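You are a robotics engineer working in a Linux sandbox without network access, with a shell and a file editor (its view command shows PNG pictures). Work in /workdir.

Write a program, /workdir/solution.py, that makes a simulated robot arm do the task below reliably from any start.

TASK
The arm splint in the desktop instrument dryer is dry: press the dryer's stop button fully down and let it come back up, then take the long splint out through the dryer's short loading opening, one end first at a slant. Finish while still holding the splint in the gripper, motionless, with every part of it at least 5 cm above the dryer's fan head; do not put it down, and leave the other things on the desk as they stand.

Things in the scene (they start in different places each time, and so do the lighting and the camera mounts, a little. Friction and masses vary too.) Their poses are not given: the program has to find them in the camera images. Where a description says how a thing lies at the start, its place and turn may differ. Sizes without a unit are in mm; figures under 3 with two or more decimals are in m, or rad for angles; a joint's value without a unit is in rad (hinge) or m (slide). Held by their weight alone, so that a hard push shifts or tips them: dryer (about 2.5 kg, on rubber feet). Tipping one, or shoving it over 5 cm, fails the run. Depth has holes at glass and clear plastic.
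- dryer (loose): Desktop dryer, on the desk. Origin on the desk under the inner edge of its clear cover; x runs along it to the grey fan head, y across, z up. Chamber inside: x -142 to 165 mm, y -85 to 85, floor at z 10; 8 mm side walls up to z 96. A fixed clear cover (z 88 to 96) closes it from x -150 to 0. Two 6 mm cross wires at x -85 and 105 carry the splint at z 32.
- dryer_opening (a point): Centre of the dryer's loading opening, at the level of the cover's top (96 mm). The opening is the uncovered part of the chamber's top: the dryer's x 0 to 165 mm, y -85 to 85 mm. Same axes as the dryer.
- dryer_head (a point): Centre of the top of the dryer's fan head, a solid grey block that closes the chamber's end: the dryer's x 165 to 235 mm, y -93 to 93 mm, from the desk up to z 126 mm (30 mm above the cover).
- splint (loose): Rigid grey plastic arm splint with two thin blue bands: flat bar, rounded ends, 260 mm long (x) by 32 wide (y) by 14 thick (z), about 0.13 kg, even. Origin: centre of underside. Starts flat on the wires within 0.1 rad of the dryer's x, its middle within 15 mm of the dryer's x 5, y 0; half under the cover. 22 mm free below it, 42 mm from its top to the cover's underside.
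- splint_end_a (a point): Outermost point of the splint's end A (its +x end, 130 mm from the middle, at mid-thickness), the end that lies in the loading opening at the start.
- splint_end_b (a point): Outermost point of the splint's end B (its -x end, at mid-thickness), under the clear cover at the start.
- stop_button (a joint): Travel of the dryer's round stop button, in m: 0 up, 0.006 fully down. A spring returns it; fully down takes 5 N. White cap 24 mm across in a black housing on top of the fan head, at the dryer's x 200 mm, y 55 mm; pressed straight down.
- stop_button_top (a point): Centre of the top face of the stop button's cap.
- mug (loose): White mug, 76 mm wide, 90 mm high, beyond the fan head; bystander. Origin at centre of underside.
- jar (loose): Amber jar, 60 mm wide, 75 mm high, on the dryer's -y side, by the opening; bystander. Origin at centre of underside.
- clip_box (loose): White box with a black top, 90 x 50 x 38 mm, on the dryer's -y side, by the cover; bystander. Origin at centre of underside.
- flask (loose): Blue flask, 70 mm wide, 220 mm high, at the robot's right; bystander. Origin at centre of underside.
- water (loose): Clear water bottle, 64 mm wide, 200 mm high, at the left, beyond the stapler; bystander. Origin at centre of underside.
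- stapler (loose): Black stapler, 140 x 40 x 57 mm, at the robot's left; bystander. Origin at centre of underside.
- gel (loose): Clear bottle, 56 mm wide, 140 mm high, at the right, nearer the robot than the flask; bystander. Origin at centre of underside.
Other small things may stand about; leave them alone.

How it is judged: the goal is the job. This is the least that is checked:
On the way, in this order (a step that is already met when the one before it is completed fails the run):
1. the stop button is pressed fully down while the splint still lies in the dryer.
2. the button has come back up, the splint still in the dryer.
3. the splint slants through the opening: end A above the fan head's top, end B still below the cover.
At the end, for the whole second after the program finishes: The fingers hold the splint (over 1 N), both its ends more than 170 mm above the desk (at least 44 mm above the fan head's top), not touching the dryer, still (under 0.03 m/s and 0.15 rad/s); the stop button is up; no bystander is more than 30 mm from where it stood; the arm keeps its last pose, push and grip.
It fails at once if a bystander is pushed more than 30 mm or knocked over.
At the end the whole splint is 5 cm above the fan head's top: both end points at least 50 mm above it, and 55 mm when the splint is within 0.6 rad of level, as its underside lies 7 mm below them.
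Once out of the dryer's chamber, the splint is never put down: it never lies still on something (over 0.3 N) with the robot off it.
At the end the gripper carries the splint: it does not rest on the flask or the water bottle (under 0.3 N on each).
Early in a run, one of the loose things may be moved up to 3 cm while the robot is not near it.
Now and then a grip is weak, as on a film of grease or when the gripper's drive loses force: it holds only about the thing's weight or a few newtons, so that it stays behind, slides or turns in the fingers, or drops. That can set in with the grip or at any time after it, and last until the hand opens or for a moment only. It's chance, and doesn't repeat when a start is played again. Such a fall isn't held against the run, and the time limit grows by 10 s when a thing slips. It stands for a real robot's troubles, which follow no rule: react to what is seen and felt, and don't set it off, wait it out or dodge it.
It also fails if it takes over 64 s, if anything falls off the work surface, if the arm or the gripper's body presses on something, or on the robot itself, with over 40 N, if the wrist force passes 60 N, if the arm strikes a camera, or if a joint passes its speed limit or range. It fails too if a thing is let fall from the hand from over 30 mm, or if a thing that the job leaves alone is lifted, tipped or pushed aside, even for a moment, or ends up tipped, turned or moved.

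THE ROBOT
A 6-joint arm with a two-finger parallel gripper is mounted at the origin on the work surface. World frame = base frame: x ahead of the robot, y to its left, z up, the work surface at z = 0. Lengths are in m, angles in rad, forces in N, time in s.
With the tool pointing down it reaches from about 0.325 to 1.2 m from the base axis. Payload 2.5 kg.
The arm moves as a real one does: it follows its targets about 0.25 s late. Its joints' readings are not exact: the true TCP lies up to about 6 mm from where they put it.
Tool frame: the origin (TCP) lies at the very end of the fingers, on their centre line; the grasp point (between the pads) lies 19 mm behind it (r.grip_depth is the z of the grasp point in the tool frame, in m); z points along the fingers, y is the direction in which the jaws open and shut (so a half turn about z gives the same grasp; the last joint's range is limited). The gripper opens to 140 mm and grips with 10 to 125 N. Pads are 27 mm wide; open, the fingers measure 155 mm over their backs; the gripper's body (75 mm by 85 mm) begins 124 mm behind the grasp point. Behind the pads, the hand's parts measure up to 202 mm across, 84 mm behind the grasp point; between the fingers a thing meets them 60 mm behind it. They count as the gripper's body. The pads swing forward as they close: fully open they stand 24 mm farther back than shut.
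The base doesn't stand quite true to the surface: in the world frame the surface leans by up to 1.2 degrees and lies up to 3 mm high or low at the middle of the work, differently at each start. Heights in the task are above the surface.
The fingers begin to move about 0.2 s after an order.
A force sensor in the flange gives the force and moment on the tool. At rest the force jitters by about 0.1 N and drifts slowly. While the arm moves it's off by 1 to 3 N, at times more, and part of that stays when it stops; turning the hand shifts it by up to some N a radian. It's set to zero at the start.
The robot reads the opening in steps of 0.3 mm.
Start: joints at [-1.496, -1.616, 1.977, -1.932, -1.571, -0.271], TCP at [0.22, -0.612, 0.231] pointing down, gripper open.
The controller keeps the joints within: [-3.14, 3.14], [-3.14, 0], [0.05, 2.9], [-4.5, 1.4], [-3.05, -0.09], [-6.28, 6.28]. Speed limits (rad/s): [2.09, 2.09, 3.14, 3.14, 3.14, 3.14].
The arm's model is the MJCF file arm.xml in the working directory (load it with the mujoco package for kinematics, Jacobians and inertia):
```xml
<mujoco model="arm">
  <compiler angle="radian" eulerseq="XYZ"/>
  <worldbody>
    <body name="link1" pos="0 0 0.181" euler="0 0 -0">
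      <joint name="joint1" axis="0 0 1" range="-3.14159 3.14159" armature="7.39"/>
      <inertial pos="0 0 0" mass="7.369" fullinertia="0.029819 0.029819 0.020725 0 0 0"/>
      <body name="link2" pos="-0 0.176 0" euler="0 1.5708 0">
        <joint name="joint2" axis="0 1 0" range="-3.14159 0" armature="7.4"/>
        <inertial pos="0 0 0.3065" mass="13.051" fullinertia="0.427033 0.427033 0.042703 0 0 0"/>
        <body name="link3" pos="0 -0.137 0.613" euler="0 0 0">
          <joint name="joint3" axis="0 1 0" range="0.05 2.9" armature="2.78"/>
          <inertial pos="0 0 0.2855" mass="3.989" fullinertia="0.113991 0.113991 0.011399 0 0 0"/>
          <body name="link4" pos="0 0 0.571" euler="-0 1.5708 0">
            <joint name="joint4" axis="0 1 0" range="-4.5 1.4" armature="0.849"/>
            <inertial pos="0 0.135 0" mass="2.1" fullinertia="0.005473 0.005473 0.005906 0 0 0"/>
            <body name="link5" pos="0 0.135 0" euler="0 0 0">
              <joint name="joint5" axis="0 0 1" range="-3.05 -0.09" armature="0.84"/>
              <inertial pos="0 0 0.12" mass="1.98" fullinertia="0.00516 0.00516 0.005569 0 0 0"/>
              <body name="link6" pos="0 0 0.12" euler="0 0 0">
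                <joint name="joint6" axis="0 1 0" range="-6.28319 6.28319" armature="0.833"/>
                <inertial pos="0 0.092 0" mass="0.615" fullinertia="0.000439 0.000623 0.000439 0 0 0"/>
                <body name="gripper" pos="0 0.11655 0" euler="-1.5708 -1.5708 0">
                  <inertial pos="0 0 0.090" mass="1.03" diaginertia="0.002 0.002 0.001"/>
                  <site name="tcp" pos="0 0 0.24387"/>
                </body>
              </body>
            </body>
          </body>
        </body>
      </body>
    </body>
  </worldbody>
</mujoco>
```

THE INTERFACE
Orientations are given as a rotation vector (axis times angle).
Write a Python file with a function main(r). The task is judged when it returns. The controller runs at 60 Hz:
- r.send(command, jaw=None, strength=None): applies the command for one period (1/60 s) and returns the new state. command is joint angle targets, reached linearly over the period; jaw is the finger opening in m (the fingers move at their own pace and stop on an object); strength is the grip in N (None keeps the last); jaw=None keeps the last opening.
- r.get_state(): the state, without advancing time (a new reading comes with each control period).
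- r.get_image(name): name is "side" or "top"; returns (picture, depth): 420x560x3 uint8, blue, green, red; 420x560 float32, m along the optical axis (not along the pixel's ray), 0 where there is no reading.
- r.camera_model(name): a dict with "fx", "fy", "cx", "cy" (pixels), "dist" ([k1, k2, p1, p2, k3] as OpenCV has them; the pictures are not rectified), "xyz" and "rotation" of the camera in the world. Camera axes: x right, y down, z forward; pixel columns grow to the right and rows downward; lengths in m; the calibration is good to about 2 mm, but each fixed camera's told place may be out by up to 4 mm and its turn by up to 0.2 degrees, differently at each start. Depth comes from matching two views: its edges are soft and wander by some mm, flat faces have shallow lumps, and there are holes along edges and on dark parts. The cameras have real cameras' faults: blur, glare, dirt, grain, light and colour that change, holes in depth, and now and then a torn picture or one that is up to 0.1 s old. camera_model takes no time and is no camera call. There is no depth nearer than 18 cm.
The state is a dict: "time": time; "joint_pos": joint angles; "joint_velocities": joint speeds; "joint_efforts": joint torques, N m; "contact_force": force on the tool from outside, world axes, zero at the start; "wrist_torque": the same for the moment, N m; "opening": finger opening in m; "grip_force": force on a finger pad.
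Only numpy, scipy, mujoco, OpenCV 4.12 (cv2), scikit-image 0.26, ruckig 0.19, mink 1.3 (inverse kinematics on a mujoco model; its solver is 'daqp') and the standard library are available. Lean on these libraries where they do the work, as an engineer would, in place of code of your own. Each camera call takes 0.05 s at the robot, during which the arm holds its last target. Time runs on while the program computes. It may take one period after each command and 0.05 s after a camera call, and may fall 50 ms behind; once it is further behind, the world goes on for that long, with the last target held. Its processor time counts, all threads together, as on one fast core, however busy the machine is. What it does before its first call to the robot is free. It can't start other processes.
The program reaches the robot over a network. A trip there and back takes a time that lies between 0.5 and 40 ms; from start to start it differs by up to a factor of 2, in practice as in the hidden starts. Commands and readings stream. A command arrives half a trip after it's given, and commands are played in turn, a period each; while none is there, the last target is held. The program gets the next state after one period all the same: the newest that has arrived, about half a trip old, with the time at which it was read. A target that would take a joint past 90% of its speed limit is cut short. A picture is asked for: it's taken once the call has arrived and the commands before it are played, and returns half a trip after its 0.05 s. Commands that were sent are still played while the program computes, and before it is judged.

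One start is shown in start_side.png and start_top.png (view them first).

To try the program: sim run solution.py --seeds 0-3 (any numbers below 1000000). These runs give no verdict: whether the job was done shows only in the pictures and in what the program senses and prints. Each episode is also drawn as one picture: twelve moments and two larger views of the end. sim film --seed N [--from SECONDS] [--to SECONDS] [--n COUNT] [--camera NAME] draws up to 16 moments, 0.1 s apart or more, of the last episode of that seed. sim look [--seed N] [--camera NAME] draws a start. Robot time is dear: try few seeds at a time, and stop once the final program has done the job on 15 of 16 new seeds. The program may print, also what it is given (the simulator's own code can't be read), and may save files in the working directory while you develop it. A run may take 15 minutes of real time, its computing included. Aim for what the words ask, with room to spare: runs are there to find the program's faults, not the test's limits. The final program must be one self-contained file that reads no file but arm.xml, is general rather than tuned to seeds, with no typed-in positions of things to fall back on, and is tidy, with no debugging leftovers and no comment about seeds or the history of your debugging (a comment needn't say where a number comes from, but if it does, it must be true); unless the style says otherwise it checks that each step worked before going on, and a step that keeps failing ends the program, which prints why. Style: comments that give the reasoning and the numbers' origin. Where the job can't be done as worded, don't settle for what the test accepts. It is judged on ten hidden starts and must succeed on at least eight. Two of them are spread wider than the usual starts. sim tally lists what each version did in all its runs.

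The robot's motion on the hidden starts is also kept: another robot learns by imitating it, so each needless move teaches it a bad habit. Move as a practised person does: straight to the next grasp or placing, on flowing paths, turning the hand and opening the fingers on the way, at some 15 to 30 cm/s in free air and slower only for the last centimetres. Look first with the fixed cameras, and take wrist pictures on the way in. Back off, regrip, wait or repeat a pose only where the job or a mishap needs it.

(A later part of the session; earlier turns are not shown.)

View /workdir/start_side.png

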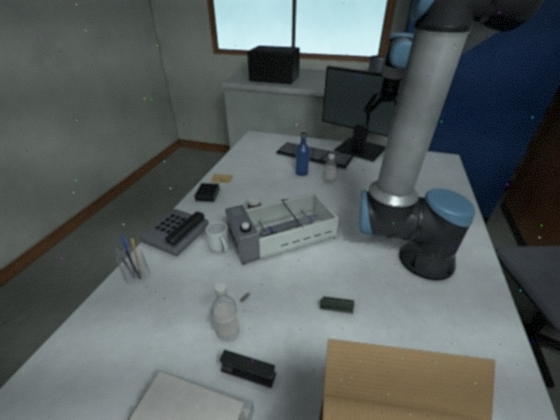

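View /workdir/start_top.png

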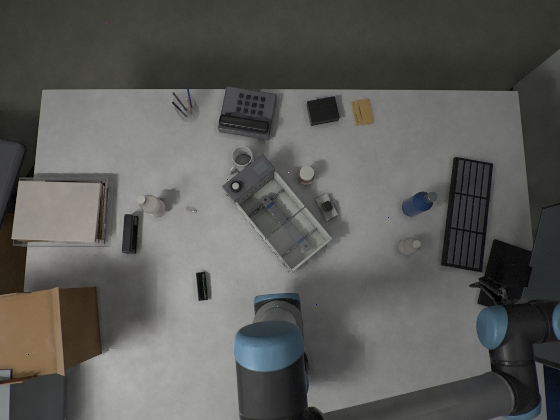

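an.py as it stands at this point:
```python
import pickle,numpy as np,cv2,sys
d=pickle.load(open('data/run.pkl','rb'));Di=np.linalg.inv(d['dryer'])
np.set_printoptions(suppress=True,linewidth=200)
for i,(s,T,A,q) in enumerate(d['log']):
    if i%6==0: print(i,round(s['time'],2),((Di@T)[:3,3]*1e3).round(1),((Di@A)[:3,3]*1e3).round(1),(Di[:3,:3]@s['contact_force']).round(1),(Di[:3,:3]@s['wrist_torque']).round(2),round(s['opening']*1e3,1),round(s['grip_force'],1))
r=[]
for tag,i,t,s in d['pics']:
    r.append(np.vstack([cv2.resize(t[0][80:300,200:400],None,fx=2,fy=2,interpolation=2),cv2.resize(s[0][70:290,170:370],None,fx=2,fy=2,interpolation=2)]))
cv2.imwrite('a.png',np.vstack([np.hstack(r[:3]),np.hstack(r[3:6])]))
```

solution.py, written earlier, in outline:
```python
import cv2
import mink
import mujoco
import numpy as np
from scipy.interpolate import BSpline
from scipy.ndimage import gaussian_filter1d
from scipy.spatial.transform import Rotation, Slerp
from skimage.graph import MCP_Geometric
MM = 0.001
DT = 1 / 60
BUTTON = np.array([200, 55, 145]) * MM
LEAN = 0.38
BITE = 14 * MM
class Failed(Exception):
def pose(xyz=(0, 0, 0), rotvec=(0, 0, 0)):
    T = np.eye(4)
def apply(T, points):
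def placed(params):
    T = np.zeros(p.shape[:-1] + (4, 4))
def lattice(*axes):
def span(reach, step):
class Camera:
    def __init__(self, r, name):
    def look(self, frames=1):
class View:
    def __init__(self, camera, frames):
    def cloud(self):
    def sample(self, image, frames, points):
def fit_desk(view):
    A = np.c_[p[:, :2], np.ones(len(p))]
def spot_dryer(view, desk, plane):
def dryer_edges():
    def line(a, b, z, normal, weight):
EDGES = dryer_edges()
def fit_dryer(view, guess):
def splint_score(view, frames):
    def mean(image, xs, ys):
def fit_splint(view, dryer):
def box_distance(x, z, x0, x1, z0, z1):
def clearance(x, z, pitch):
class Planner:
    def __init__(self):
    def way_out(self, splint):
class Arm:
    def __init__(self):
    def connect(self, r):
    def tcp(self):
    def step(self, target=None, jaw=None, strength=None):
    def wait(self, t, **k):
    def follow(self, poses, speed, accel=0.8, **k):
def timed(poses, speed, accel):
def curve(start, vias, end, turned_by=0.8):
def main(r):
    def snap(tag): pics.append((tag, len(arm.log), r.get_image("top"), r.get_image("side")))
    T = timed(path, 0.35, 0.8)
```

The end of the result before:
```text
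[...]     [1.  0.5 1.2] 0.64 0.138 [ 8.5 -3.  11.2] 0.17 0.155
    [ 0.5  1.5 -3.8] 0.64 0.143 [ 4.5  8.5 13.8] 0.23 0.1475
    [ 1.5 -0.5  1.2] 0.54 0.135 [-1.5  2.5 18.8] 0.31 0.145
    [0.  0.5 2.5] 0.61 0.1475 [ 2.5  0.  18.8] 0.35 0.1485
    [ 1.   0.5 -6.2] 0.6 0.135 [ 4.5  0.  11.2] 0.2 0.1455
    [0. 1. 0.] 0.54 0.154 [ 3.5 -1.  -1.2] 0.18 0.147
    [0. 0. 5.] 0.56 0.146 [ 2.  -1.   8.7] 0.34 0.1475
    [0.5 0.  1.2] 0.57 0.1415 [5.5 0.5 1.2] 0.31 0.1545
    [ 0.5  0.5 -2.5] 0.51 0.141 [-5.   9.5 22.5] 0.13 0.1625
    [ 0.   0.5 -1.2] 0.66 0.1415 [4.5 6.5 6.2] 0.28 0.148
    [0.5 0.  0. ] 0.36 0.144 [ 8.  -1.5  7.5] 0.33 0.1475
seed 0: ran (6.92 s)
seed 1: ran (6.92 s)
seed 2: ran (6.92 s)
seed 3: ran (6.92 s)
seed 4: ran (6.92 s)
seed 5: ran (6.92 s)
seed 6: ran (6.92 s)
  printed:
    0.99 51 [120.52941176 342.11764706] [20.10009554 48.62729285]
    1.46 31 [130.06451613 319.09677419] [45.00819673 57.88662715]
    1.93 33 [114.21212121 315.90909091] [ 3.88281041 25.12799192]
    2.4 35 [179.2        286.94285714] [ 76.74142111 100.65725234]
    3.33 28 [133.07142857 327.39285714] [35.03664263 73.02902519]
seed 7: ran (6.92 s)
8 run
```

```bash
cd /workdir; cat > dd.py <<'E'
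import pickle
from solution import *
np.set_printoptions(suppress=True,linewidth=200,precision=0)
class R:
    def __init__(s,m): s.m=m
    def camera_model(s,n): return s.m[n]
for s in range(12):
    d=pickle.load(open(f'data/s{s}.pkl','rb'));r=R({n:d[n+'_m'] for n in('top','side')})
    v=View(Camera(r,'top'),d['top'][:2]);pl=fit_desk(v);desk=pose((.5,0,0),(pl[1],-pl[0],0))
    D,_=fit_dryer(v,spot_dryer(v,desk,pl));sp,_=fit_splint(v,D)
    h=(v.cloud()@np.float32([-pl[0],-pl[1],1])-pl[2]).astype('f4');h[v.depth==0]=np.nan
    print(v.sample(h,(D@placed(sp))[None],lattice(np.arange(0,131,10),[0],[7])*MM)[0]*1e3, np.nanmean(v.sample(h,D[None],lattice([190,200,210],[-10,0,10],[126])*MM))*1e3)
d=pickle.load(open('data/run0.pkl','rb'));r=R(d['m']);ims=[]
for k,n in((2,'top'),(3,'side')):
    v=View(Camera(r,n),[d['pics'][-1][k]]);h=v.cloud()[...,2]
    c=cv2.applyColorMap(np.clip(h/.45*255,0,255).astype('u1'),cv2.COLORMAP_TURBO);c[v.depth==0]=0
    ims.append(cv2.resize(c[80:260,200:380],None,fx=4,fy=4,interpolation=0))
cv2.imwrite('a.png',np.hstack(ims))
E
python dd.py
```

View /workdir/a.png

```text
[56. 52. 48. 42. 43. 45. 49. 49. 46. 44. 44. 45. 44. nan] 126.750916
[nan 49. 42. 49. 43. 44. 50. 43. 48. 46. 48. 50. 43. nan] 126.82957
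[56. 51. 49. 44. 40. 50. 50. nan 49. 42. 45. nan 45. 23.] 124.70632
[nan 50. 43. 45. 45. 46. 48. 51. 45. 48. 44. 45. 37. nan] 125.03296
[nan 48. 43. 44. 41. 39. 44. 50. 51. 53. 53. 47. 43. nan] 126.660095
[nan 65. 42. 39. 40. 41. 41. 42. 46. 42. 46. 48. 50. nan] 128.57272
[nan 48. 46. 48. 43. 41. 47. 43. 48. 45. 45. 42. 39. 28.] 124.50045
[nan nan 47. 40. 39. 42. 44. 46. 46. 49. 48. 45. 37. 21.] 126.158936
[52. 50. 47. 44. 49. 48. 41. 42. 45. 48. 48. 41. 44. nan] 125.77146
[53. 47. nan 46. 35. 36. 38. 40. 39. 41. 42. 43. 39. 19.] 124.92221
[nan nan 48. 45. 47. 49. 48. 49. 46. 45. 48. 44. 41. 16.] 127.030235
[73. 54. 51. 51. 40. 42. 46. 45. 43. 42. 46. 40. 39. 29.] 129.06015
```

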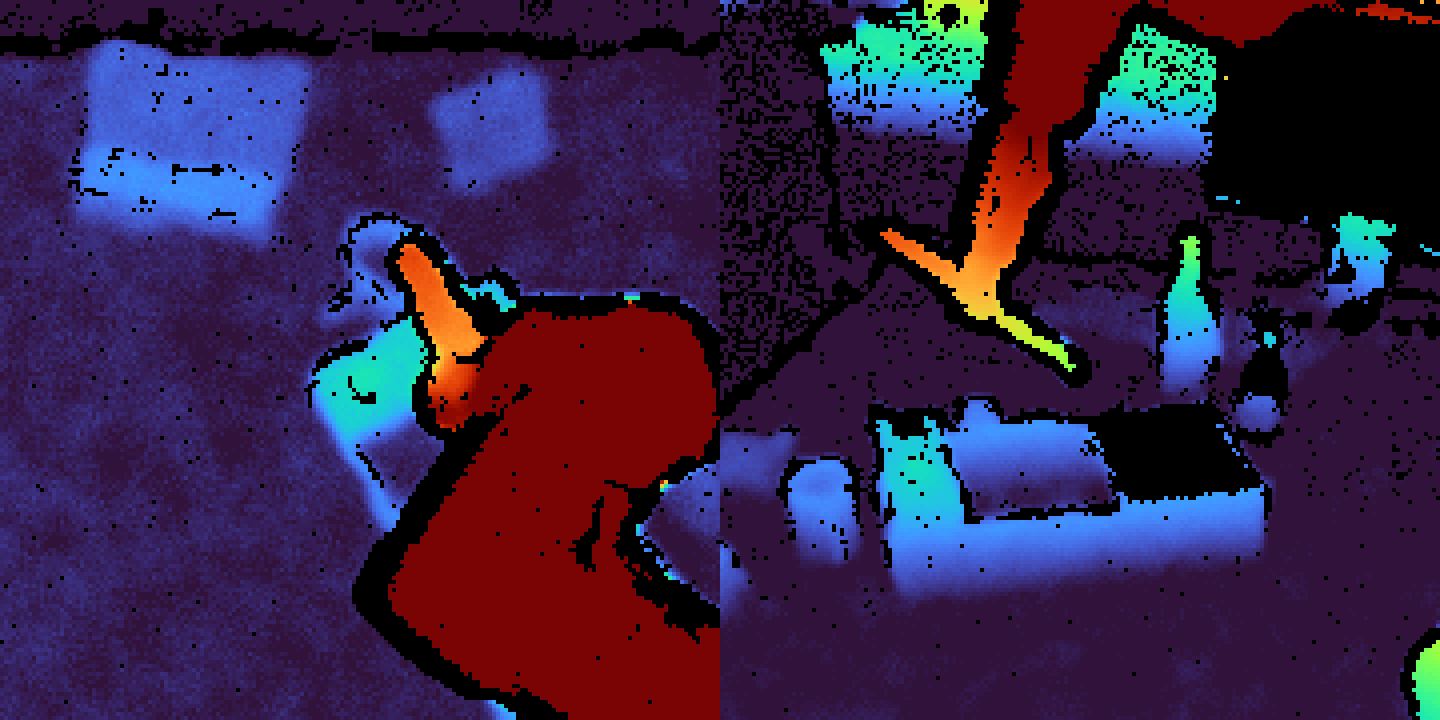

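```bash
cd /workdir; cp solution.py v1.py; cat > solution.py <<'E'
"""Stop the instrument dryer, then take the arm splint out through its loading opening.

1. The top camera finds the dryer and the splint in it; both are checked again on the way in.
2. The shut fingertips press the stop button by feel, which also gives the dryer's height.
3. The hand leans toward the fan head to grip the splint near its middle, by the cover's edge.
4. The splint follows the way of most clearance between cover, cross wire and fan head.
5. Both cameras check that it hangs high enough. If it slips, it is found and gripped again.

Poses are 4x4 matrices, in metres. The dryer's and the splint's dimensions are written in mm, in
their own frames, and come from the task's description unless a comment says they were measured.
"""
import cv2
import mink
import mujoco
import numpy as np
from scipy.interpolate import BSpline
from scipy.ndimage import gaussian_filter1d
from scipy.spatial import KDTree
from scipy.spatial.transform import Rotation, Slerp
from skimage.graph import MCP_Geometric

MM = 0.001
DT = 1 / 60

# The dryer's solid parts as (low corner, high corner), mm.
COVER = ((-150, -93, 88), (0, 93, 96))
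HEAD = ((165, -93, -50), (235, 93, 126))
PARTS = [COVER, HEAD,
         ((-150, -93, -50), (165, 93, 10)),      # floor
         ((-150, -93, -50), (-142, 93, 96)),     # end wall
         ((-150, -93, -50), (165, -85, 96)),     # side walls
         ((-150, 85, -50), (165, 93, 96)),
         ((-88, -85, 26), (-82, 85, 32)),        # cross wires
         ((102, -85, 26), (108, 85, 32)),
         ((180, 35, 126), (220, 75, 147)),       # button and housing, measured in the pictures
         ((-2000, -2000, -50), (2000, 2000, 0))]  # the desk it stands on
BUTTON = np.array([200, 55, 147]) * MM  # top of the cap; its height was measured in the pictures
BUTTON_TRAVEL = 6 * MM
ON_WIRES = 39 * MM                      # the splint's mid-thickness: wires at 32, half of 14
HIGH_ENOUGH = (126 + 50 + 7) * MM       # for the splint's ends: head, 5 cm, half its thickness

JAW_OPEN = 66 * MM  # 17 mm each side of the splint; camera and arm errors add up to about 12
GRIP = 50           # N; far more than the 1.3 N splint needs, so that it does not turn
CRUISE = 0.33       # m; height for crossing the desk, 11 cm above the flask, the tallest thing
FAST = 0.3          # m/s in free air


class Failed(Exception):
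    """The job cannot go on."""


class Mishap(Exception):
    """The splint is not held as it should be; the hand is empty and may try again."""


# ------------------------------------------------------------------------------------ geometry

def pose(xyz=(0, 0, 0), rotvec=(0, 0, 0)):
    T = np.eye(4)
    T[:3, :3] = Rotation.from_rotvec(rotvec).as_matrix()
    T[:3, 3] = xyz
    return T


def placed(params):
    """Poses from rows of (x, y, z, pitch, yaw); a positive pitch raises the +x end."""
    p = np.asarray(params, float)
    T = np.tile(np.eye(4), p.shape[:-1] + (1, 1))
    T[..., :3, :3] = Rotation.from_euler("ZY", p[..., [4, 3]] * (1, -1)).as_matrix()
    T[..., :3, 3] = p[..., :3]
    return T


def apply(T, points):
    """Points moved by one pose, or by each of a stack of poses."""
    shift = T[:3, 3] if T.ndim == 2 else T[:, None, :3, 3]
    return np.asarray(points) @ np.swapaxes(T[..., :3, :3], -1, -2) + shift


def distance(A, B):
    return np.linalg.norm(A[..., :3, 3] - B[..., :3, 3], axis=-1)


def lattice(*axes):
    """Every combination of the given values, one per row."""
    return np.stack(np.meshgrid(*axes, indexing="ij"), -1).reshape(-1, len(axes)).astype(float)


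def span(reach, step):
    n = round(reach / step)
    return np.arange(-n, n + 1) * step


def depth_in_dryer(points):
    """How far points of the dryer's frame lie inside its solid parts or the desk; 0 outside."""
    x, y, z = np.moveaxis(points / MM, -1, 0).astype("f4")
    depth = np.zeros_like(x)
    for (x0, y0, z0), (x1, y1, z1) in PARTS:
        depth = np.maximum(depth, np.minimum.reduce([x - x0, x1 - x, y - y0, y1 - y, z - z0, z1 - z]))
    return depth * MM


# -------------------------------------------------------------------------------------- vision

class Camera:
    def __init__(self, r, name):
        self.r, self.name = r, name
        m = r.camera_model(name)
        K = np.array([[m["fx"], 0, m["cx"]], [0, m["fy"], m["cy"]], [0, 0, 1]])
        self.focal, self.origin = m["fx"], np.float32(m["xyz"])
        self.P = np.eye(4)
        self.P[:3] = K @ np.linalg.inv(pose(m["xyz"], m["rotation"]))[:3]
        self.maps = cv2.initUndistortRectifyMap(K, np.array(m["dist"]), None, K, (560, 420), cv2.CV_32FC1)
        u, v = np.meshgrid(np.arange(560.0), np.arange(420.0))
        self.rays = (np.dstack([u, v, np.ones_like(u)]) @ np.linalg.inv(self.P[:3, :3]).T).astype("f4")

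    def glance(self):
        return View(self, *self.r.get_image(self.name))

    def look(self):
        """The median of three pictures, which drops a torn one and some of the grain."""
        frames = [self.r.get_image(self.name) for _ in range(3)]
        return View(self, *(np.clip(c, np.minimum(a, b), np.maximum(a, b)) for a, b, c in zip(*frames)))


class View:
    """An undistorted picture. In logarithms, contrasts hardly depend on the light or its colour."""

    def __init__(self, camera, picture, depth):
        self.camera = camera
        b, g, r = cv2.split(np.log(cv2.remap(picture, *camera.maps, cv2.INTER_CUBIC) + np.float32(8)))
        self.grey = (b + g + r) / 3
        self.blue = b - (g + r) / 2
        self.depth = cv2.remap(depth, *camera.maps, cv2.INTER_NEAREST)

    def cloud(self):
        """The world point of each pixel; NaN where there is no depth."""
        depth = np.where(self.depth > 0, self.depth, np.nan)
        return self.camera.rays * depth[..., None] + self.camera.origin

    def desk_plane(self):
        """(a, b, c) of z = ax + by + c, fitted in ever narrower bands to shed the things on it."""
        p = self.cloud()[::4, ::4].reshape(-1, 3)
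        p = p[(abs(p[:, 2]) < 0.04) & (p[:, 0] > 0.1) & (p[:, 0] < 0.85) & (abs(p[:, 1]) < 0.6)]
        A = np.c_[p[:, :2], np.ones(len(p))]
        near = np.ones(len(p), bool)
        for band in (15, 8, 6, 6):
            plane = np.linalg.lstsq(A[near], p[near, 2], rcond=None)[0]
            near = abs(p[:, 2] - A @ plane) < band * MM
        return plane

    def heights(self):
        """Height above the desk as this picture has it, which cancels the depth's own offset."""
        a, b, c = self.desk_plane()
        return self.cloud() @ np.float32([-a, -b, 1]) - np.float32(c)

    def sample(self, image, frames, points):
        """The image's values at model points, one row for each of the model's poses."""
        q = apply(self.camera.P @ frames, points).astype("f4")
        return cv2.remap(image, q[..., 0] / q[..., 2], q[..., 1] / q[..., 2], cv2.INTER_LINEAR)

    def plan(self, image, frame, xs, ys, z):
        """The image as it falls on a level of the given frame, indexed [x, y]."""
        return self.sample(image, frame, lattice(xs, ys, [z]).reshape(len(xs), len(ys), 3))


def desk_frame(top, side):
    """The desk, at the middle of the work. Only its lean is taken from the cameras: their depth
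    was seen to be up to 10 mm off, while the desk is within 3 mm of z = 0 there."""
    a, b, _ = (top.desk_plane() + side.desk_plane()) / 2
    return pose((0.5, 0, 0), (b, -a, 0))


def spot_dryer(view, desk):
    """The dryer's rough pose, from depth: a block 126 mm high, then a low chamber, then the hole
    that the clear cover leaves. Each place at the block's height is tried at each turn."""
    cell = 5 * MM
    xs, ys = span(0.6, cell), span(0.8, cell)
    height = view.heights()
    parts = [(abs(height - 0.128) < 0.018, 126, (175, 200, 225), 75),
             (height < 0.06, 30, range(30, 131, 25), 50),
             (np.isnan(height), 96, range(-125, -24, 25), 75)]
    plans = [view.plan(cv2.blur(mask.astype("f4"), (3, 3)), desk, xs, ys, z * MM) for mask, z, _, _ in parts]
    heads = 2 * np.argwhere(plans[0][::2, ::2] > 0.5)
    if not len(heads):
        return None
    yaws = np.radians(np.arange(0, 360, 3))
    score = 0
    for plan, (_, _, along, across) in zip(plans, parts):
        from_head = (lattice(along, span(across, 25)) @ (1, 1j) - 200) * MM / cell
        turned = np.round(np.exp(1j * yaws)[:, None] * from_head)
        index = (heads @ (len(ys), 1))[:, None, None] + (turned.real * len(ys) + turned.imag).astype(int)
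        score = score + np.take(plan, index, mode="clip").mean(2)
    i, j = np.unravel_index(score.argmax(), score.shape)
    return desk @ pose((xs[heads[i, 0]], ys[heads[i, 1]], 0), (0, 0, yaws[j])) @ pose((-0.2, 0, 0))


def dryer_edges():
    """Points on the dryer's edges as seen from above, the way to their brighter side, and weights.
    The white rim counts less than the dark head, as it can be nearly as bright as the desk."""
    lines = [((235, -93, 126), (235, 93, 126), (1, 0, 0), 1),
             ((-150, -93, 96), (-150, 93, 96), (1, 0, 0), 0.6),
             ((-142, -85, 96), (-142, 85, 96), (-1, 0, 0), 0.6)]
    for s in (-1, 1):
        lines += [((165, 93 * s, 126), (235, 93 * s, 126), (0, s, 0), 1),
                  ((-150, 93 * s, 96), (160, 93 * s, 96), (0, -s, 0), 0.6),
                  ((-142, 85 * s, 96), (160, 85 * s, 96), (0, s, 0), 0.6)]
    rows = [(*p * MM, *normal, weight) for a, b, normal, weight in lines
            for p in np.linspace(a, b, int(np.linalg.norm(np.subtract(a, b)) / 6))[1:-1]]
    for angle in np.arange(16) * np.pi / 8:  # the white cap in its black housing
        outward = np.array([np.cos(angle), np.sin(angle), 0])
        rows.append((*BUTTON + 12 * MM * outward, *-outward, 1.5))
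    rows = np.array(rows)
    return rows[:, :3], rows[:, 3:6], rows[:, 6] / rows[:, 6].sum()


def fit_dryer(view, guess):
    """The pose that lays the dryer's edges on the picture's, searched from coarse to fine, and
    its score (0.4 to 0.7 was seen for good fits). Depth's edges wander too much for this."""
    points, normals, weights = dryer_edges()
    for reach, step in ((16, 4), (4, 2), (1, 1), (0.5, 0.5), (0.25, 0.25)):
        a = span(reach, step) * MM
        tries = guess @ placed(lattice(a, a, [0], [0], a / 0.2))
        aside = max(step, 3) * MM * normals  # about a pixel
        contrast = view.sample(view.grey, tries, points + aside) - view.sample(view.grey, tries, points - aside)
        score = np.tanh(contrast / 0.3) @ weights
        guess = tries[score.argmax()]
    return guess, score.max()


def dryer_has_moved(before, now, dryer):
    """Whether the dryer's patch in one camera's pictures has shifted by more than 4 mm."""
    def patch(view, border):
        grey = view.plan(view.grey, dryer, 0.04 + span(0.19 + border, 2 * MM), span(0.1 + border, 2 * MM), 0.08)
        return np.tanh((cv2.GaussianBlur(grey, (0, 0), 1.5) - cv2.GaussianBlur(grey, (0, 0), 5)) / 0.1)

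    match = cv2.matchTemplate(patch(now, 40 * MM), patch(before, 0), cv2.TM_CCOEFF_NORMED)
    return np.hypot(*np.subtract(cv2.minMaxLoc(match)[3], 20)) * 2 > 4


def splint_score(view, frames):
    """How well each pose explains the splint's marks, which show even through the cover and in
    shadow: blue bands 12 mm wide at +-85 mm and dark holes at +-112 mm (measured in the
    pictures). True poses were seen to score 0.8 to 1.9."""
    def mean(image, xs, ys):
        return view.sample(image, frames, lattice(xs, ys, [7]) * MM).mean(1)

    score, across = 0, (-11, -4, 4, 11)
    for s in (-1, 1):
        around = 0.6 * mean(view.blue, (73 * s, 97 * s), across) + 0.4 * mean(view.blue, (82 * s, 88 * s), (-21, 21))
        band = mean(view.blue, (82 * s, 88 * s), across) - around
        hole = mean(view.grey, (105 * s, 119 * s), (-7, 7)) - mean(view.grey, [112 * s], [0])
        score = score + np.tanh(band / 0.4) + 0.4 * np.tanh(hole / 0.4)
    return score


def climb(score, tries, steps, in_space=False):
    """The best of the tried splint placements, refined in steps of the given mm, and its score.
    Height and pitch are left as they are unless in_space."""
    for step in (*steps, 0):
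        scores = score(tries)
        best = tries[scores.argmax()]
        a = np.arange(-1, 2) * step * MM
        b = a if in_space else np.zeros(1)
        tries = best + lattice(a, a, b, b / 0.1, a / 0.1)
    return best, scores.max()


def find_splint_on_wires(view, dryer, around=(0.01, 0, ON_WIRES, 0, 0)):
    """The placement in the dryer's frame, and its score. The search covers the chamber's length."""
    tries = around + lattice(span(0.028, 0.004), span(0.05, 0.005), [0], [0], span(0.2, 0.05))
    return climb(lambda p: splint_score(view, dryer @ placed(p)), tries, (2, 2, 1, 1, 0.5, 0.5))


def find_fallen_splint(view, dryer):
    """The placement of a splint that may lie any way in, on or near the dryer, or None. One band
    at least is clear of the cover and has depth, so the splint is swung about each blue spot."""
    height = view.heights()
    spine = lattice(span(110, 10), [0], [7]) * MM
    underside = lattice(span(125, 25), [0], [-7]) * MM

    def score(params):
        frames = placed(params)
        miss = view.sample(height, dryer @ frames, spine) - apply(frames, spine)[..., 2]
        fits = np.nan_to_num(np.exp(-(miss / (12 * MM)) ** 2), nan=0.6).mean(1)  # no depth: neutral
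        sunk = depth_in_dryer(apply(frames, underside)).max(1)
        return splint_score(view, dryer @ frames) + 2 * fits - sunk / (30 * MM)

    blue = cv2.GaussianBlur(view.blue, (0, 0), 1.2)
    spots = cv2.morphologyEx(blue, cv2.MORPH_TOPHAT, np.ones((9, 9)))  # drops wide blue things
    points = np.dstack([apply(np.linalg.inv(dryer), view.cloud())[..., :2], height])
    peaks = ((spots == cv2.dilate(spots, np.ones((7, 7)))) & (abs(height - 0.1) < 0.11)
             & (np.linalg.norm(points - (0.1, 0, 0), axis=2) < 0.45))
    swings = lattice([0], [0], [0], span(1.0, 0.1), np.arange(0, 2 * np.pi, 0.08))
    to_middle = np.c_[-apply(placed(swings), [(85 * MM, 0, 7 * MM)])[:, 0], np.zeros((len(swings), 2))]
    found = [climb(score, swings + to_middle + (*p, 0, 0), (4, 4, 2, 2, 2, 1, 1, 1), in_space=True)
             for p in points[peaks][np.argsort(-spots[peaks])[:10]]]
    (x, y, z, pitch, yaw), best = max(found, key=lambda f: f[1], default=(np.zeros(5), 0))
    if best < 2.1:  # a full depth match alone gives 2
        return None
    if np.cos(yaw) < 0:  # the ends are alike: A is the one toward the head
        pitch, yaw = -pitch, yaw + np.pi
    yaw = np.arcsin(np.sin(yaw))
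    if abs(x) < 0.05 and abs(y) < 0.085 and abs(z - ON_WIRES) < 0.012 and abs(pitch) < 0.1:
        return find_splint_on_wires(view, dryer, (x, y, ON_WIRES, 0, yaw))[0]
    return np.array([x, y, z, pitch, yaw])


def low_end_in_hand(views, tcp, dryer):
    """The height of the held splint's lower end, or None if too little of it shows. The splint is
    the line of points in the plane between the pads; the hand often hides the lower end, so that
    is taken to lie 260 mm down the line from the upper one."""
    world = np.concatenate([view.cloud()[view.depth > 0] for view in views])
    p = apply(np.linalg.inv(tcp), world)
    near = (abs(p[:, 1]) < 0.025) & (np.linalg.norm(p, axis=1) < 0.25)
    hand = (p[:, 2] < 0.012) & (abs(p[:, 0]) < 0.028 - 0.25 * p[:, 2])
    p = apply(np.linalg.inv(dryer), world[near & ~hand])
    p = p[p[:, 2] > BUTTON[2] + 0.01]
    if len(p) < 30:
        return None
    along, middle = cv2.fitLine(p.astype("f4"), cv2.DIST_L1, 0, 0.01, 0.01).reshape(2, 3)
    along = along if along[2] > 0 else -along
    on_line = np.linalg.norm(np.cross(p - middle, along), axis=1) < 0.025
    if on_line.sum() < 30:
        return None
    return middle[2] + (np.percentile((p[on_line] - middle) @ along, 99) - 0.26) * along[2]


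# ------------------------------------------------------------------------------------ planning

def hand_outline():
    """Points on the hand, opened to JAW_OPEN and grown by about 10 mm sideways and 3 mm at the
    tips, in a frame at the TCP with z toward the wrist."""
    behind = [-3, 65, 90, 140, 145, 250]
    points = []
    for b in np.r_[-3:145:7, 145:250:15]:
        x = np.interp(b, behind, [25, 25, 32, 32, 52, 52])
        y = np.interp(b, behind, [50, 50, 72, 72, 55, 55])
        points.append(lattice(np.linspace(-x, x, 9 if b < 0 else 2), np.linspace(-y, y, 5), [b]))
    return np.concatenate(points) * MM


def choose_hold(splint, others=()):
    """Where to grip, as a pose in the splint's frame with z toward the wrist. A grip near the
    middle keeps the weight from turning the splint. At the start the middle is at the cover's edge,
    so the hand leans away from the cover. `others` are points of things outside the dryer."""
    # The tips reach 14 mm past mid-thickness where there is room: a leaning pad then spans the side.
    along, lean, bite = lattice(span(0.08, 0.005), span(0.4, 0.1), (0.014, 0.009, 0.004)).T
    zero = 0 * along
    holds = placed(np.c_[along, zero, zero, -lean, zero]) @ placed(np.c_[zero, zero, -bite, zero, zero])
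    cost = abs(along) / (10 * MM) + 2 * abs(lean - splint[3]) + (0.014 - bite) / (2 * MM)
    outline, frame, best = hand_outline(), placed(splint), (np.inf, None)
    tree = KDTree(others) if len(others) else None
    for i in np.argsort(cost):
        if cost[i] >= best[0]:
            break
        hand = apply(frame @ holds[i], outline)
        # Any overlap of the grown outline costs more than moving the grip by a few cm.
        overlap = np.sqrt(depth_in_dryer(hand).max() / MM)
        if tree:
            overlap += np.sqrt(np.isfinite(tree.query(hand, distance_upper_bound=6 * MM)[0]).sum())
        best = min(best, (cost[i] + 4 * overlap, i))
    if best[0] > 22:
        raise Failed("there is no room to grip the splint where it lies")
    return holds[best[1]]


def clearance(x, z, pitch):
    """The gap (mm) between the dryer and the held splint, seen from the side, for the splint's
    middle at (x, z) mm. Two rectangles move: the splint, and the fingertips that stick out below."""
    def to_box(px, pz, x0, x1, z0, z1):
        dx, dz = np.maximum(x0 - px, px - x1), np.maximum(z0 - pz, pz - z1)
        return np.hypot(np.maximum(dx, 0), np.maximum(dz, 0)) + np.minimum(np.maximum(dx, dz), 0)

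    c, s = np.cos(pitch), np.sin(pitch)
    gap = np.inf
    for box in ((-130, 130, -7, 7), (-5, 45, -19, 7)):
        # The cover's two edges, the head's edge and the wires, against the moving rectangle.
        for px, pz, radius in ((0, 88, 0), (0, 96, 0), (165, 126, 0), (-85, 29, 3), (105, 29, 3)):
            dx, dz = px - x, pz - z
            gap = np.minimum(gap, to_box(dx * c + dz * s, dz * c - dx * s, *box) - radius)
        # Its corners, against the floor, the cover and the head.
        for a, b in lattice(box[:2], box[2:]):
            px, pz = x + a * c - b * s, z + a * s + b * c
            gap = np.minimum(gap, pz - 10)
            for low, high in (COVER, HEAD):
                gap = np.minimum(gap, to_box(px, pz, low[0], high[0], low[2], high[2]))
    return gap


class WayOut:
    """The cheapest way out of the chamber from every (x, z, pitch), with narrow gaps costing most.
    The narrowest, 4 to 5 mm, comes at a slant of 21 degrees, where end A passes the head's edge as
    end B leaves its wire. It depends only on the dryer's shape, so it is built before the start."""

    ORIGIN = np.array([-20, 15, -20 / 130])
    CELL = np.array([2, 2, 2 / 130])  # each step moves the splint's ends by 2 mm
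    SHAPE = (100, 170, 80)

    def __init__(self):
        axes = [o + c * np.arange(n) for o, c, n in zip(self.ORIGIN, self.CELL, self.SHAPE)]
        gap = clearance(*np.meshgrid(*axes, indexing="ij", sparse=True))
        self.search = MCP_Geometric(1 + (15 / np.clip(gap, 1, 22)) ** 2 + 300 * np.maximum(-gap, 0))
        top_layer = lattice(range(self.SHAPE[0]), [self.SHAPE[1] - 1], range(self.SHAPE[2]))
        self.search.find_costs(top_layer.astype(int))

    def plan(self, splint):
        """The splint's poses in the dryer's frame, up to 25 mm more than the height asked for,
        and the gap (m) at each."""
        frame = placed(splint)
        start = np.array([splint[0] / MM, splint[2] / MM, np.arctan2(frame[2, 0], frame[0, 0])])
        bx, by, bz = apply(frame, (-0.13, 0, 0)) / MM
        if -150 < bx < 15 and abs(by) < 85 and bz < 88:  # end B is under the cover or close to it
            cell = np.clip(np.rint((start - self.ORIGIN) / self.CELL), 0, np.subtract(self.SHAPE, 1))
            steps = self.ORIGIN + self.CELL * np.array(self.search.traceback(tuple(cell.astype(int))))[::-1]
            # Smooth the grid's steps a little where it is tight, and round the bends where it is not.
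            tight, loose = (gaussian_filter1d(steps, n, axis=0, mode="nearest") for n in (1.5, 8))
            room = gaussian_filter1d(np.clip((clearance(*tight.T) - 9) / 10, 0, 1), 2)
            way = tight + room[:, None] * (loose - tight)
            way += (start - way[0]) * np.clip(1 - np.arange(len(way)) / 6, 0, 1)[:, None]
            gap = clearance(*way.T) * MM
        else:
            way = start + lattice([0], np.arange(0, 350, 2), [0])
            gap = (way[:, 1] - start[1]) * MM / 3  # no gap is known; this makes the lift start gently
        x, z, pitch = way.T
        poses = placed(np.c_[x * MM, 0 * x + splint[1], z * MM, pitch - start[2], 0 * x])
        poses[:, :3, :3] = poses[:, :3, :3] @ frame[:3, :3]
        too_low = poses[:, 2, 3] - 0.13 * abs(poses[:, 2, 0]) < HIGH_ENOUGH + 25 * MM
        count = max(too_low.sum() + 1, 3)
        return poses[:count], gap[:count]


def curve(start, vias, end, turned_by=0.8):
    """Poses on a smooth curve pulled toward the vias; the hand turns over the first part of it."""
    points = np.array([start[:3, 3], *vias, end[:3, 3]])
    k = min(3, len(points) - 1)
    knots = np.r_[[0] * k, np.linspace(0, 1, len(points) - k + 1), [1] * k]
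    xyz = BSpline(knots, points, k)(np.linspace(0, 1, 150))
    s = np.r_[0, np.cumsum(np.linalg.norm(np.diff(xyz, axis=0), axis=1) + 1e-9)]
    w = np.minimum(s / s[-1] / turned_by, 1)
    turn = Slerp([0, 1], Rotation.from_matrix([start[:3, :3], end[:3, :3]]))
    poses = np.tile(np.eye(4), (len(xyz), 1, 1))
    poses[:, :3, :3] = turn(np.clip(w * w * (3 - 2 * w), 0, 1)).as_matrix()
    poses[:, :3, 3] = xyz
    return poses


def timed(poses, speed, first=0.0, last=0.0):
    """One pose for each control period, within a speed limit per pose and 0.7 m/s^2 along the way.
    A turn counts as the way of a point 15 cm out. The arm's own lag smooths the jerk."""
    turns = Rotation.from_matrix(poses[:, :3, :3])
    ds = np.hypot(distance(poses[1:], poses[:-1]), 0.15 * (turns[:-1].inv() * turns[1:]).magnitude()) + 1e-7
    s = np.r_[0, np.cumsum(ds)]
    limit = np.broadcast_to(speed, len(poses)).astype(float)
    limit[[0, -1]] = first, last
    v = np.sqrt((limit ** 2 + 2 * 0.7 * abs(s[:, None] - s)).min(1))
    times = np.r_[0, np.cumsum(2 * ds / np.maximum(v[:-1] + v[1:], 0.02))]
    ticks = np.linspace(0, times[-1], int(times[-1] / DT) + 2)[1:]
    out = np.tile(np.eye(4), (len(ticks), 1, 1))
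    out[:, :3, :3] = Slerp(times, turns)(ticks).as_matrix()
    out[:, :3, 3] = np.transpose([np.interp(ticks, times, x) for x in poses[:, :3, 3].T])
    return out


# ----------------------------------------------------------------------------------------- arm

class ForceSense:
    """The contact force without the sensor's bias. Turning the hand was seen to shift the reading
    by over 10 N, as if by a constant force in the tool frame. A Kalman filter learns that force and
    a drifting offset while the hand touches nothing, which leaves errors of about 1 N."""

    def __init__(self):
        self.bias = np.zeros(6)
        self.cov = np.eye(6) * 10.0 ** 2
        self.value = np.zeros(3)

    def update(self, reading, rotation, free):
        H = np.c_[rotation, np.eye(3)]
        if free:
            self.cov += np.diag([0, 0, 0, 1, 1, 1]) * 0.04 ** 2
            gain = self.cov @ H.T @ np.linalg.inv(H @ self.cov @ H.T + np.eye(3) * 0.6 ** 2)
            self.bias += gain @ (reading - H @ self.bias)
            self.cov -= gain @ H @ self.cov
        self.value += 0.5 * (reading - H @ self.bias - self.value)


class Arm:
    def __init__(self, r):
        model = mujoco.MjModel.from_xml_path("arm.xml")
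        self.commanded, self.measured = mink.Configuration(model), mink.Configuration(model)
        self.task = mink.FrameTask("tcp", "site", position_cost=1.0, orientation_cost=0.3)
        self.sense = ForceSense()
        self.jaw, self.strength = None, GRIP
        self.free = True  # the hand is meant to touch nothing
        self.r = r
        self.read(r.get_state())
        self.commanded.update(self.state["joint_pos"])
        self.target = self.tcp

    def read(self, state):
        self.state = state
        self.measured.update(state["joint_pos"])
        self.tcp = self.measured.get_transform_frame_to_world("tcp", "site").as_matrix()
        self.sense.update(state["contact_force"], self.tcp[:3, :3], self.free)
        self.force = self.sense.value.copy()
        self.push = np.linalg.norm(self.force)

    def step(self, target):
        self.target = target
        self.task.set_target(mink.SE3.from_matrix(target))
        for _ in range(2):
            self.commanded.integrate_inplace(mink.solve_ik(self.commanded, [self.task], 1.0, "daqp", damping=1e-6), 1.0)
        self.read(self.r.send(self.commanded.q.copy(), self.jaw, self.strength))

    def wait(self, seconds):
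        for _ in range(round(seconds / DT)):
            self.step(self.target)

    def follow(self, poses, speed, first=0.0, last=0.0, within=None):
        """Moves along the poses, yielding after each period so that the caller can watch or stop.
        With `within`, it goes on until the arm, which lags, is that near the end (0.7 s at most)."""
        for target in timed(poses, speed, first, last):
            self.step(target)
            yield
        for _ in range(round(0.7 / DT) if within else 0):
            if distance(self.tcp, self.target) < within:
                return
            self.step(self.target)
            yield

    def move(self, poses, speed, limit=20, **options):
        """Follows the poses; stops and returns False if the force passes the limit."""
        for _ in self.follow(poses, speed, **options):
            if self.push > limit:
                self.halt()
                return False
        return True

    def halt(self):
        """Takes back the target, which runs 0.25 s ahead, and gives way 1 mm to any real force."""
        self.step(pose(self.force / max(self.push, 5) * MM) @ self.tcp)

    def facing(self, frame):
        """The tool pose that points down the frame's z with the jaws along its y. Of the two there
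        are, it is the one for which the wrist turns less once the base has swung round."""
        swing = np.arctan2(frame[1, 3], frame[0, 3]) - np.arctan2(self.target[1, 3], self.target[0, 3])
        carried = (pose(rotvec=(0, 0, swing)) @ self.target)[:3, 0]
        return frame @ pose(rotvec=(np.pi, 0, 0) if frame[:3, 0] @ carried > 0 else (0, np.pi, 0))


# ----------------------------------------------------------------------------------------- job

class Job:
    def __init__(self, r):
        self.way_out = WayOut()
        self.arm = Arm(r)
        self.top, self.side = Camera(r, "top"), Camera(r, "side")
        self.home = self.arm.target
        self.lookout = None      # the last pose on the way in that leaves the dryer in view
        self.height_error = 0.0  # of the dryer, as the arm feels it at the button
        self.others = ()         # points of the things around a splint that has fallen

    def run(self):
        self.survey()
        self.reach_button()
        self.press_button()
        for attempt in range(4):
            try:
                if attempt:
                    self.find_again()
                self.grip(from_button=not attempt)
                self.draw_out()
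                self.present()
                return
            except Mishap as mishap:
                print(f"{self.arm.state['time']:.1f} s: {mishap}")
        raise Failed("the splint could not be taken out in four attempts")

    @property
    def up(self):
        return self.dryer[:3, 2]

    @property
    def felt_dryer(self):
        """The dryer's pose for the arm, whose readings are a few mm off."""
        return self.dryer @ pose((0, 0, self.height_error))

    # ---- looking

    def survey(self):
        """Finds the dryer and the splint on its wires."""
        for _ in range(4):
            self.top_view, self.side_view = self.top.look(), self.side.glance()
            guess = spot_dryer(self.top_view, desk_frame(self.top_view, self.side_view))
            if guess is None:
                continue
            self.dryer, dryer_match = fit_dryer(self.top_view, guess)
            self.splint, splint_match = find_splint_on_wires(self.top_view, self.dryer)
            if dryer_match > 0.25 and splint_match > 0.5:
                return
        raise Failed("the top camera shows no dryer with a splint in it")

    def about_to_hide_dryer(self):
        """Whether the commanded wrist, as balls of 7 cm radius, meets the dryer in the top view."""
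        corners = apply(self.top.P @ self.dryer, np.array([(-150, -93, 96), (235, -93, 96), (235, 93, 96), (-150, 93, 96)]) * MM)
        outline = np.float32(corners[:, :2] / corners[:, 2:])
        joints = [self.arm.commanded.data.body(name).xpos for name in ("link4", "link5", "link6", "gripper")]
        return any(-cv2.pointPolygonTest(outline, (u / w, v / w), True) < 0.07 * self.top.focal / w
                   for u, v, w in apply(self.top.P, joints))

    def moved_in_top_view(self):
        view = self.top.glance()
        splint, _ = find_splint_on_wires(view, self.dryer)
        scores = splint_score(view, self.dryer @ placed([splint, self.splint]))
        return scores[1] < 0.7 * scores[0] or dryer_has_moved(self.top_view, view, self.dryer)

    def moved_in_side_view(self):
        """A second picture has to agree, as one may be torn."""
        return all(dryer_has_moved(self.side_view, self.side.glance(), self.dryer) for _ in range(2))

    def step_aside(self, lookout):
        """Draws the hand back along its own axis and out of the top camera's view of the dryer."""
        arm, end = self.arm, lookout.copy()
        end[2, 3] = CRUISE
        here, back = arm.target[:3, 3], -arm.target[:3, 2]
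        rise = max(CRUISE - here[2], 0)
        path = curve(arm.target, [here + 0.5 * rise * back, here + 1.1 * rise * back], end, turned_by=1)
        # The hand may be in the chamber, so it turns only once it is up.
        low = path[:, 2, 3] < 0.18
        if low.any():
            path[low, :3, :3] = arm.target[:3, :3]
            path[~low, :3, :3] = curve(path[low][-1], [], end, 1)[np.linspace(0, 149, (~low).sum()).astype(int), :3, :3]
        if not arm.move(path, np.clip(3 * distance(path, path[0]), 0.05, FAST), limit=25, within=0.01):
            raise Failed("the hand met something while drawing back")
        arm.free = True

    def find_again(self):
        """After a mishap nothing is taken for granted: the dryer too may have been shifted."""
        for lookout in (self.lookout, self.home):
            self.step_aside(lookout)
            view = self.top.look()
            dryer, match = fit_dryer(view, self.dryer)
            if match > 0.25:
                self.dryer = dryer
            splint = find_fallen_splint(view, self.dryer)
            if splint is not None:
                break
        else:
            raise Failed("the splint is nowhere to be seen")
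        self.splint = splint
        p = apply(np.linalg.inv(self.dryer), view.cloud()[view.heights() > 0.02])
        in_dryer = (abs(p[:, :2] - (0.0425, 0)) < (0.205, 0.105)).all(1)
        in_splint = (abs(apply(np.linalg.inv(placed(splint)), p)) < (0.14, 0.028, 0.03)).all(1)
        self.others = p[~in_dryer & ~in_splint]

    # ---- the button

    def reach_button(self):
        """Goes to 15 mm above the cap, shutting the fingers on the way. Something may be moved
        early on, so the top camera looks again just before the arm blocks its view, and the side
        camera as the hand slows down."""
        arm = self.arm
        arm.jaw = 0.0
        for _ in range(3):
            hover = arm.facing(self.dryer @ pose(BUTTON + (0, 0, 15 * MM)))
            a, b = arm.target[:3, 3], hover[:3, 3]
            vias = [(*(a + share * (b - a))[:2], CRUISE) for share in (0.15, 0.6)]
            path = curve(arm.target, vias + [b + 0.12 * self.up], hover)
            checked = False
            for _ in arm.follow(path, np.clip(4 * distance(path, hover), 0.04, FAST), last=0.02):
                if arm.push > 20:
                    arm.halt()
                    raise Failed("the hand met something on its way to the button")
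                near = distance(arm.target, hover) < 0.02
                if self.lookout is None and (near or self.about_to_hide_dryer()):
                    self.lookout = arm.target
                    if self.moved_in_top_view():
                        break
                if near and not checked:
                    checked = True
                    if self.moved_in_side_view():
                        self.step_aside(self.lookout)
                        break
            else:
                return
            print(f"{arm.state['time']:.1f} s: the dryer or the splint has been moved")
            self.survey()
        raise Failed("the dryer does not stay put")

    def press_button(self):
        for _ in range(3):
            bottom, travel = self.push_down()
            if self.let_up(bottom) and travel > 0.5 * BUTTON_TRAVEL:
                self.height_error = bottom - (BUTTON[2] - BUTTON_TRAVEL)
                return
            print(f"{self.arm.state['time']:.1f} s: the button did not go down and come up")
            self.step_aside(self.lookout)
            self.survey()
            self.reach_button()
        raise Failed("the stop button cannot be pressed")

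    def tip_height(self):
        return (self.arm.tcp[:3, 3] - self.dryer[:3, 3]) @ self.up

    def push_down(self):
        """Presses to the button's stop; returns the tips' height there and the travel felt.

        The arm lags and is stiff (12 N/mm measured), so the target is kept only as far below the
        tips as the spring says the stop is: its force was measured to rise 0.6 N/mm up to the 5 N
        of full travel. Another 0.6 mm makes about 10 N on the stop."""
        arm, hover = self.arm, self.arm.target
        top = goal = (hover[:3, 3] - self.dryer[:3, 3]) @ self.up
        untouched, pressed = top, 0.0
        for _ in range(round(5 / DT)):
            height, force = self.tip_height(), arm.force @ self.up
            arm.free = arm.free and height > BUTTON[2] + 13 * MM
            if force < 2:
                untouched = height
            pressed = pressed + DT if force > 7 else 0.0
            if pressed > 0.15:
                return height, untouched - height
            if height < BUTTON[2] - 25 * MM:
                break
            lead = (np.clip((5 - force) / 0.6, 0, 4) + 0.6) * MM
            if height < goal + 5 * MM:  # until then the arm is still catching up
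                goal = height - lead
            arm.step(pose((goal - top) * self.up) @ hover)
        return self.tip_height(), 0.0

    def let_up(self, bottom):
        """Starts to rise; returns whether the cap followed. Its spring gives about 3 N half way."""
        arm, forces = self.arm, []
        while self.tip_height() < bottom + 4.5 * MM:
            arm.step(pose(0.03 * DT * self.up) @ arm.target)
            if self.tip_height() > bottom + 1.5 * MM:
                forces.append(arm.force @ self.up)
        return np.mean(forces or [0]) > 1

    # ---- the splint

    def grip(self, from_button):
        arm = self.arm
        hold = choose_hold(self.splint, self.others)
        lying = self.felt_dryer @ placed(self.splint)
        grasp = arm.facing(lying @ hold)
        self.in_hand = np.linalg.inv(lying) @ grasp
        goal, back = grasp[:3, 3], -grasp[:3, 2]
        if from_button:
            vias = [arm.target[:3, 3] + 0.03 * self.up, goal + 0.17 * back, goal + 0.08 * back]
        else:
            vias = [(*(goal + 0.2 * back)[:2], CRUISE), goal + 0.18 * back, goal + 0.08 * back]
        path = curve(arm.target, vias, grasp, turned_by=0.6)
        arm.jaw, arm.strength = JAW_OPEN, GRIP
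        speed = np.clip(3 * distance(path, grasp), 0.05, FAST)
        for _ in arm.follow(path, speed, first=0.03 * from_button, within=3 * MM):
            left = distance(arm.tcp, grasp)
            arm.free = left > 0.05 and distance(arm.tcp, path[0]) > 0.015
            if arm.push > (6 if left < 0.08 else 20):
                arm.halt()
                if left > 7 * MM:
                    raise Mishap("the fingers met something on their way to the splint")
                break  # the tips have touched what the splint lies on, which is deep enough
        for _ in range(2):
            self.close_fingers()
            if not self.lost() and not self.weak():
                return
            empty = self.lost()
            self.open_fingers()
            if empty:
                break
        raise Mishap("the fingers got no firm hold of the splint")

    def close_fingers(self):
        """Shuts the fingers and waits until they have stood still for 0.1 s."""
        self.arm.jaw = 0.0
        openings = []
        while len(openings) < 1.5 / DT:
            self.arm.wait(DT)
            openings.append(self.arm.state["opening"])
            if openings[-1] < JAW_OPEN - 10 * MM and np.ptp(openings[-7:]) < 0.5 * MM:
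                return

    def open_fingers(self):
        self.arm.jaw = JAW_OPEN
        self.arm.wait(0.45)

    def lost(self):
        return self.arm.state["opening"] < 8 * MM  # the splint is 14 mm at its thinnest

    def weak(self):
        return self.arm.state["grip_force"] < 0.4 * GRIP

    def check_held(self):
        if self.lost():
            self.arm.halt()
            raise Mishap("the splint slipped out of the fingers")

    def draw_out(self):
        """Follows the way out, slowing as the gap narrows. A bump shifts the rest of the way in the
        direction of the force. A weak grip is renewed while the splint can still go back on its
        wires; once end B is past its wire, all there is to do is squeeze and carry on."""
        arm = self.arm
        poses, gap = self.way_out.plan(self.splint)
        path = self.felt_dryer @ poses @ self.in_hand
        speed = np.clip(9 * gap, 0.035, 0.22)
        over_wire = apply(poses, [(-0.13, 0, 0)])[:, 0, 0] < -0.09
        start, preload, here = arm.tcp, arm.push, 0  # closing presses the splint on its support
        for _ in range(4):
            for _ in arm.follow(path[here:], speed[here:], within=2 * MM):
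                self.check_held()
                bumped = arm.push > 7 + (preload if distance(arm.tcp, start) < 4 * MM else 0)
                if bumped or (self.weak() and over_wire[distance(path, arm.target).argmin()]):
                    break
                if self.weak():
                    arm.strength = 2 * GRIP
            else:
                return
            away = arm.force / arm.push
            arm.halt()
            here = distance(path, arm.tcp).argmin()
            if not bumped:
                break
            print(f"{arm.state['time']:.1f} s: the splint bumped; giving way")
            here = max(here - 2, 0)
            path[here:] = pose(2.5 * MM * away) @ path[here:]
            arm.move(curve(arm.target, [], path[here]), 0.03, limit=40, within=MM)
        self.put_back(path[here::-1])
        raise Mishap("the splint kept catching" if bumped else "the grip went weak")

    def put_back(self, path):
        """Retraces the way to where the splint lay and lets go of it there."""
        self.arm.move(np.array([self.arm.target, *path, path[-1]]), 0.05, limit=15, within=MM)
        self.open_fingers()

    def present(self):
        """Ends once the splint is seen to be high enough and to stay where it is. It may have
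        turned or slid in the fingers, and then has to go higher."""
        arm = self.arm
        held = np.linalg.inv(self.felt_dryer) @ arm.target @ np.linalg.inv(self.in_hand)
        expected = held[2, 3] - 0.13 * abs(held[2, 0])
        for _ in range(6):
            low = low_end_in_hand([self.top.glance(), self.side.glance()], arm.tcp, self.dryer)
            if low is None:  # allow for it hanging straight down from a grip 5 cm off its middle
                low = self.tip_height() - 0.18
            arm.wait(0.1)
            self.check_held()
            if low > HIGH_ENOUGH + 8 * MM and abs(low - expected) < 15 * MM:
                return
            print(f"{arm.state['time']:.1f} s: the splint's lower end is at {low / MM:.0f} mm")
            arm.strength = 2 * GRIP
            rise = max(HIGH_ENOUGH + 25 * MM - low, 0)
            for _ in arm.follow(curve(arm.target, [], pose(rise * self.up) @ arm.target), 0.15, within=MM):
                self.check_held()
            arm.wait(0.3)
            self.check_held()
            expected = low + rise
        raise Failed("the splint does not stay still in the fingers")


def main(r):
    try:
        Job(r).run()
        print("Done: the dryer is stopped and the splint is held clear above it.")
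    except Failed as reason:
        print(f"Stopped: {reason}.")
E
cat > t.py <<'E'
# development harness: logs, and injects faults
import json,pickle,numpy as np,time,os
S={'__name__':'sol'};exec(compile(open('/workdir/solution.py').read(),'solution.py','exec'),S)
C=json.load(open('/workdir/cfg.json'))
np.set_printoptions(suppress=True,linewidth=200,precision=1)
class Rr:
    def __init__(s,r): s.r=r;s.pics=[];s.job=None;s.t0=None;s.done=False
    def __getattr__(s,k): return getattr(s.r,k)
    def get_image(s,n):
        x=s.r.get_image(n);s.pics.append((n,len(log),x));return x
    def send(s,q,jaw=None,strength=None):
        j=s.job
        if C.get('drop') and j and phase[-1] in('draw_out','present') and not s.done and (s.t0 is not None or j.tip_height()*1e3>C['drop']):
            s.t0=(s.t0 or 0)+1
            if s.t0<=C.get('ticks',12): jaw=C.get('jaw',0.045)
            else: s.done=True
        return s.r.send(q,jaw,strength)
log=[];phase=['init'];notes=[]
def main(r):
    R=Rr(r);J=S['Job']
    def wrap(n):
        f=getattr(J,n)
        def g(self,*a,**k):
            R.job=self;phase.append(n);t=self.arm.state['time'];i=len(log)
            try: o=f(self,*a,**k);return o
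            finally:
                phase.pop();L=log[i:]
                x=f"{n}@{t:.1f}"
                if L: x+=f" F{max(np.linalg.norm(l['F']) for l in L):.1f}"
                if n in('survey','find_again') and hasattr(self,'splint'):
                    x+=f" D{self.dryer[:2,3]*1e3} {np.degrees(np.arctan2(self.dryer[1,0],self.dryer[0,0])):.0f} S{self.splint*[1e3,1e3,1e3,57.3,57.3]}";notes.append((n,len(log),self.dryer,self.splint))
                if n=='press_button': x+=f" dz{self.height_error*1e3:.1f}"
                if n=='draw_out' and len(L)>30: x+=f" mid{max(np.linalg.norm(l['F']) for l in L[25:]):.1f} g{min(l['s']['grip_force'] for l in L):.1f}"
                if n=='grip': x+=f" hold{self.in_hand[:3,3]*1e3} lean{np.degrees(np.arccos(-self.in_hand[2,2])):.0f}"
                out.append(x)
        setattr(J,n,g)
    out=[]
    for n in('survey','reach_button','press_button','grip','draw_out','present','find_again','put_back'): wrap(n)
    def tap(n,fmt,o=S):
        f=o[n] if o is S else getattr(o,n)
        def g(*a,**k):
            x=f(*a,**k);out.append(fmt(x));return x
        o.__setitem__(n,g) if o is S else setattr(o,n,g)
    tap('fit_dryer',lambda x:f'd{x[1]:.2f}');tap('find_splint_on_wires',lambda x:f's{x[1]:.2f}');tap('low_end_in_hand',lambda x:f'low{x and x*1e3 or 0:.0f}')
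    tap('push_down',lambda x:f'trav{x[1]*1e3:.1f}',J)
    rd=S['Arm'].read
    def read(self,st):
        rd(self,st);log.append(dict(s=st,F=self.force,tcp=self.tcp,tg=getattr(self,'target',self.tcp),ph=phase[-1],free=self.free))
    S['Arm'].read=read
    try: S['main'](R)
    finally:
        print(' | '.join(out))
        for i in range(C.get('tail',0)): r.send(R.job.arm.commanded.q.copy())
        pickle.dump(dict(log=log,pics=R.pics,notes=notes,dryer=R.job.dryer,m={n:r.camera_model(n) for n in('top','side')}),open(f'/workdir/data/tmp{os.getpid()}_{time.time():.0f}.pkl','wb'))
E
cat > go.sh <<'E'
#!/bin/bash
# go.sh cfg seeds...
echo "$1" > cfg.json; shift
for s in "$@"; do sim run t.py --seeds $s | grep -v -e '^1 run' -e 'printed:' | sed 's/  peaks.*limit)://'; mv data/tmp*.pkl data/r$s.pkl; done
E
chmod +x go.sh
cat > an.py <<'E'
import pickle,numpy as np,sys
d=pickle.load(open(f'data/r{sys.argv[1]}.pkl','rb'));Di=np.linalg.inv(d['dryer'])
np.set_printoptions(suppress=True,linewidth=200)
a,b,n=float(sys.argv[2]),float(sys.argv[3]),int(sys.argv[4]);L=d['log']
for i,l in enumerate(L):
    s=l['s']
    if i%n==0 and a<=s['time']<=b:
        v=np.linalg.norm(l['tcp'][:3,3]-L[i-1]['tcp'][:3,3])/max(s['time']-L[i-1]['s']['time'],1e-3)
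        print(round(s['time'],2),l['ph'][:5],((Di@l['tg'])[:3,3]*1e3).round(1),((Di@l['tcp'])[:3,3]*1e3).round(1),f'v{v*1e3:.0f}',(Di[:3,:3]@l['F']).round(1),round(s['opening']*1e3,1),round(s['grip_force'],1),'f' if l['free'] else '')
E
./go.sh '{}' 1 8; python an.py 1 0 20 6
```

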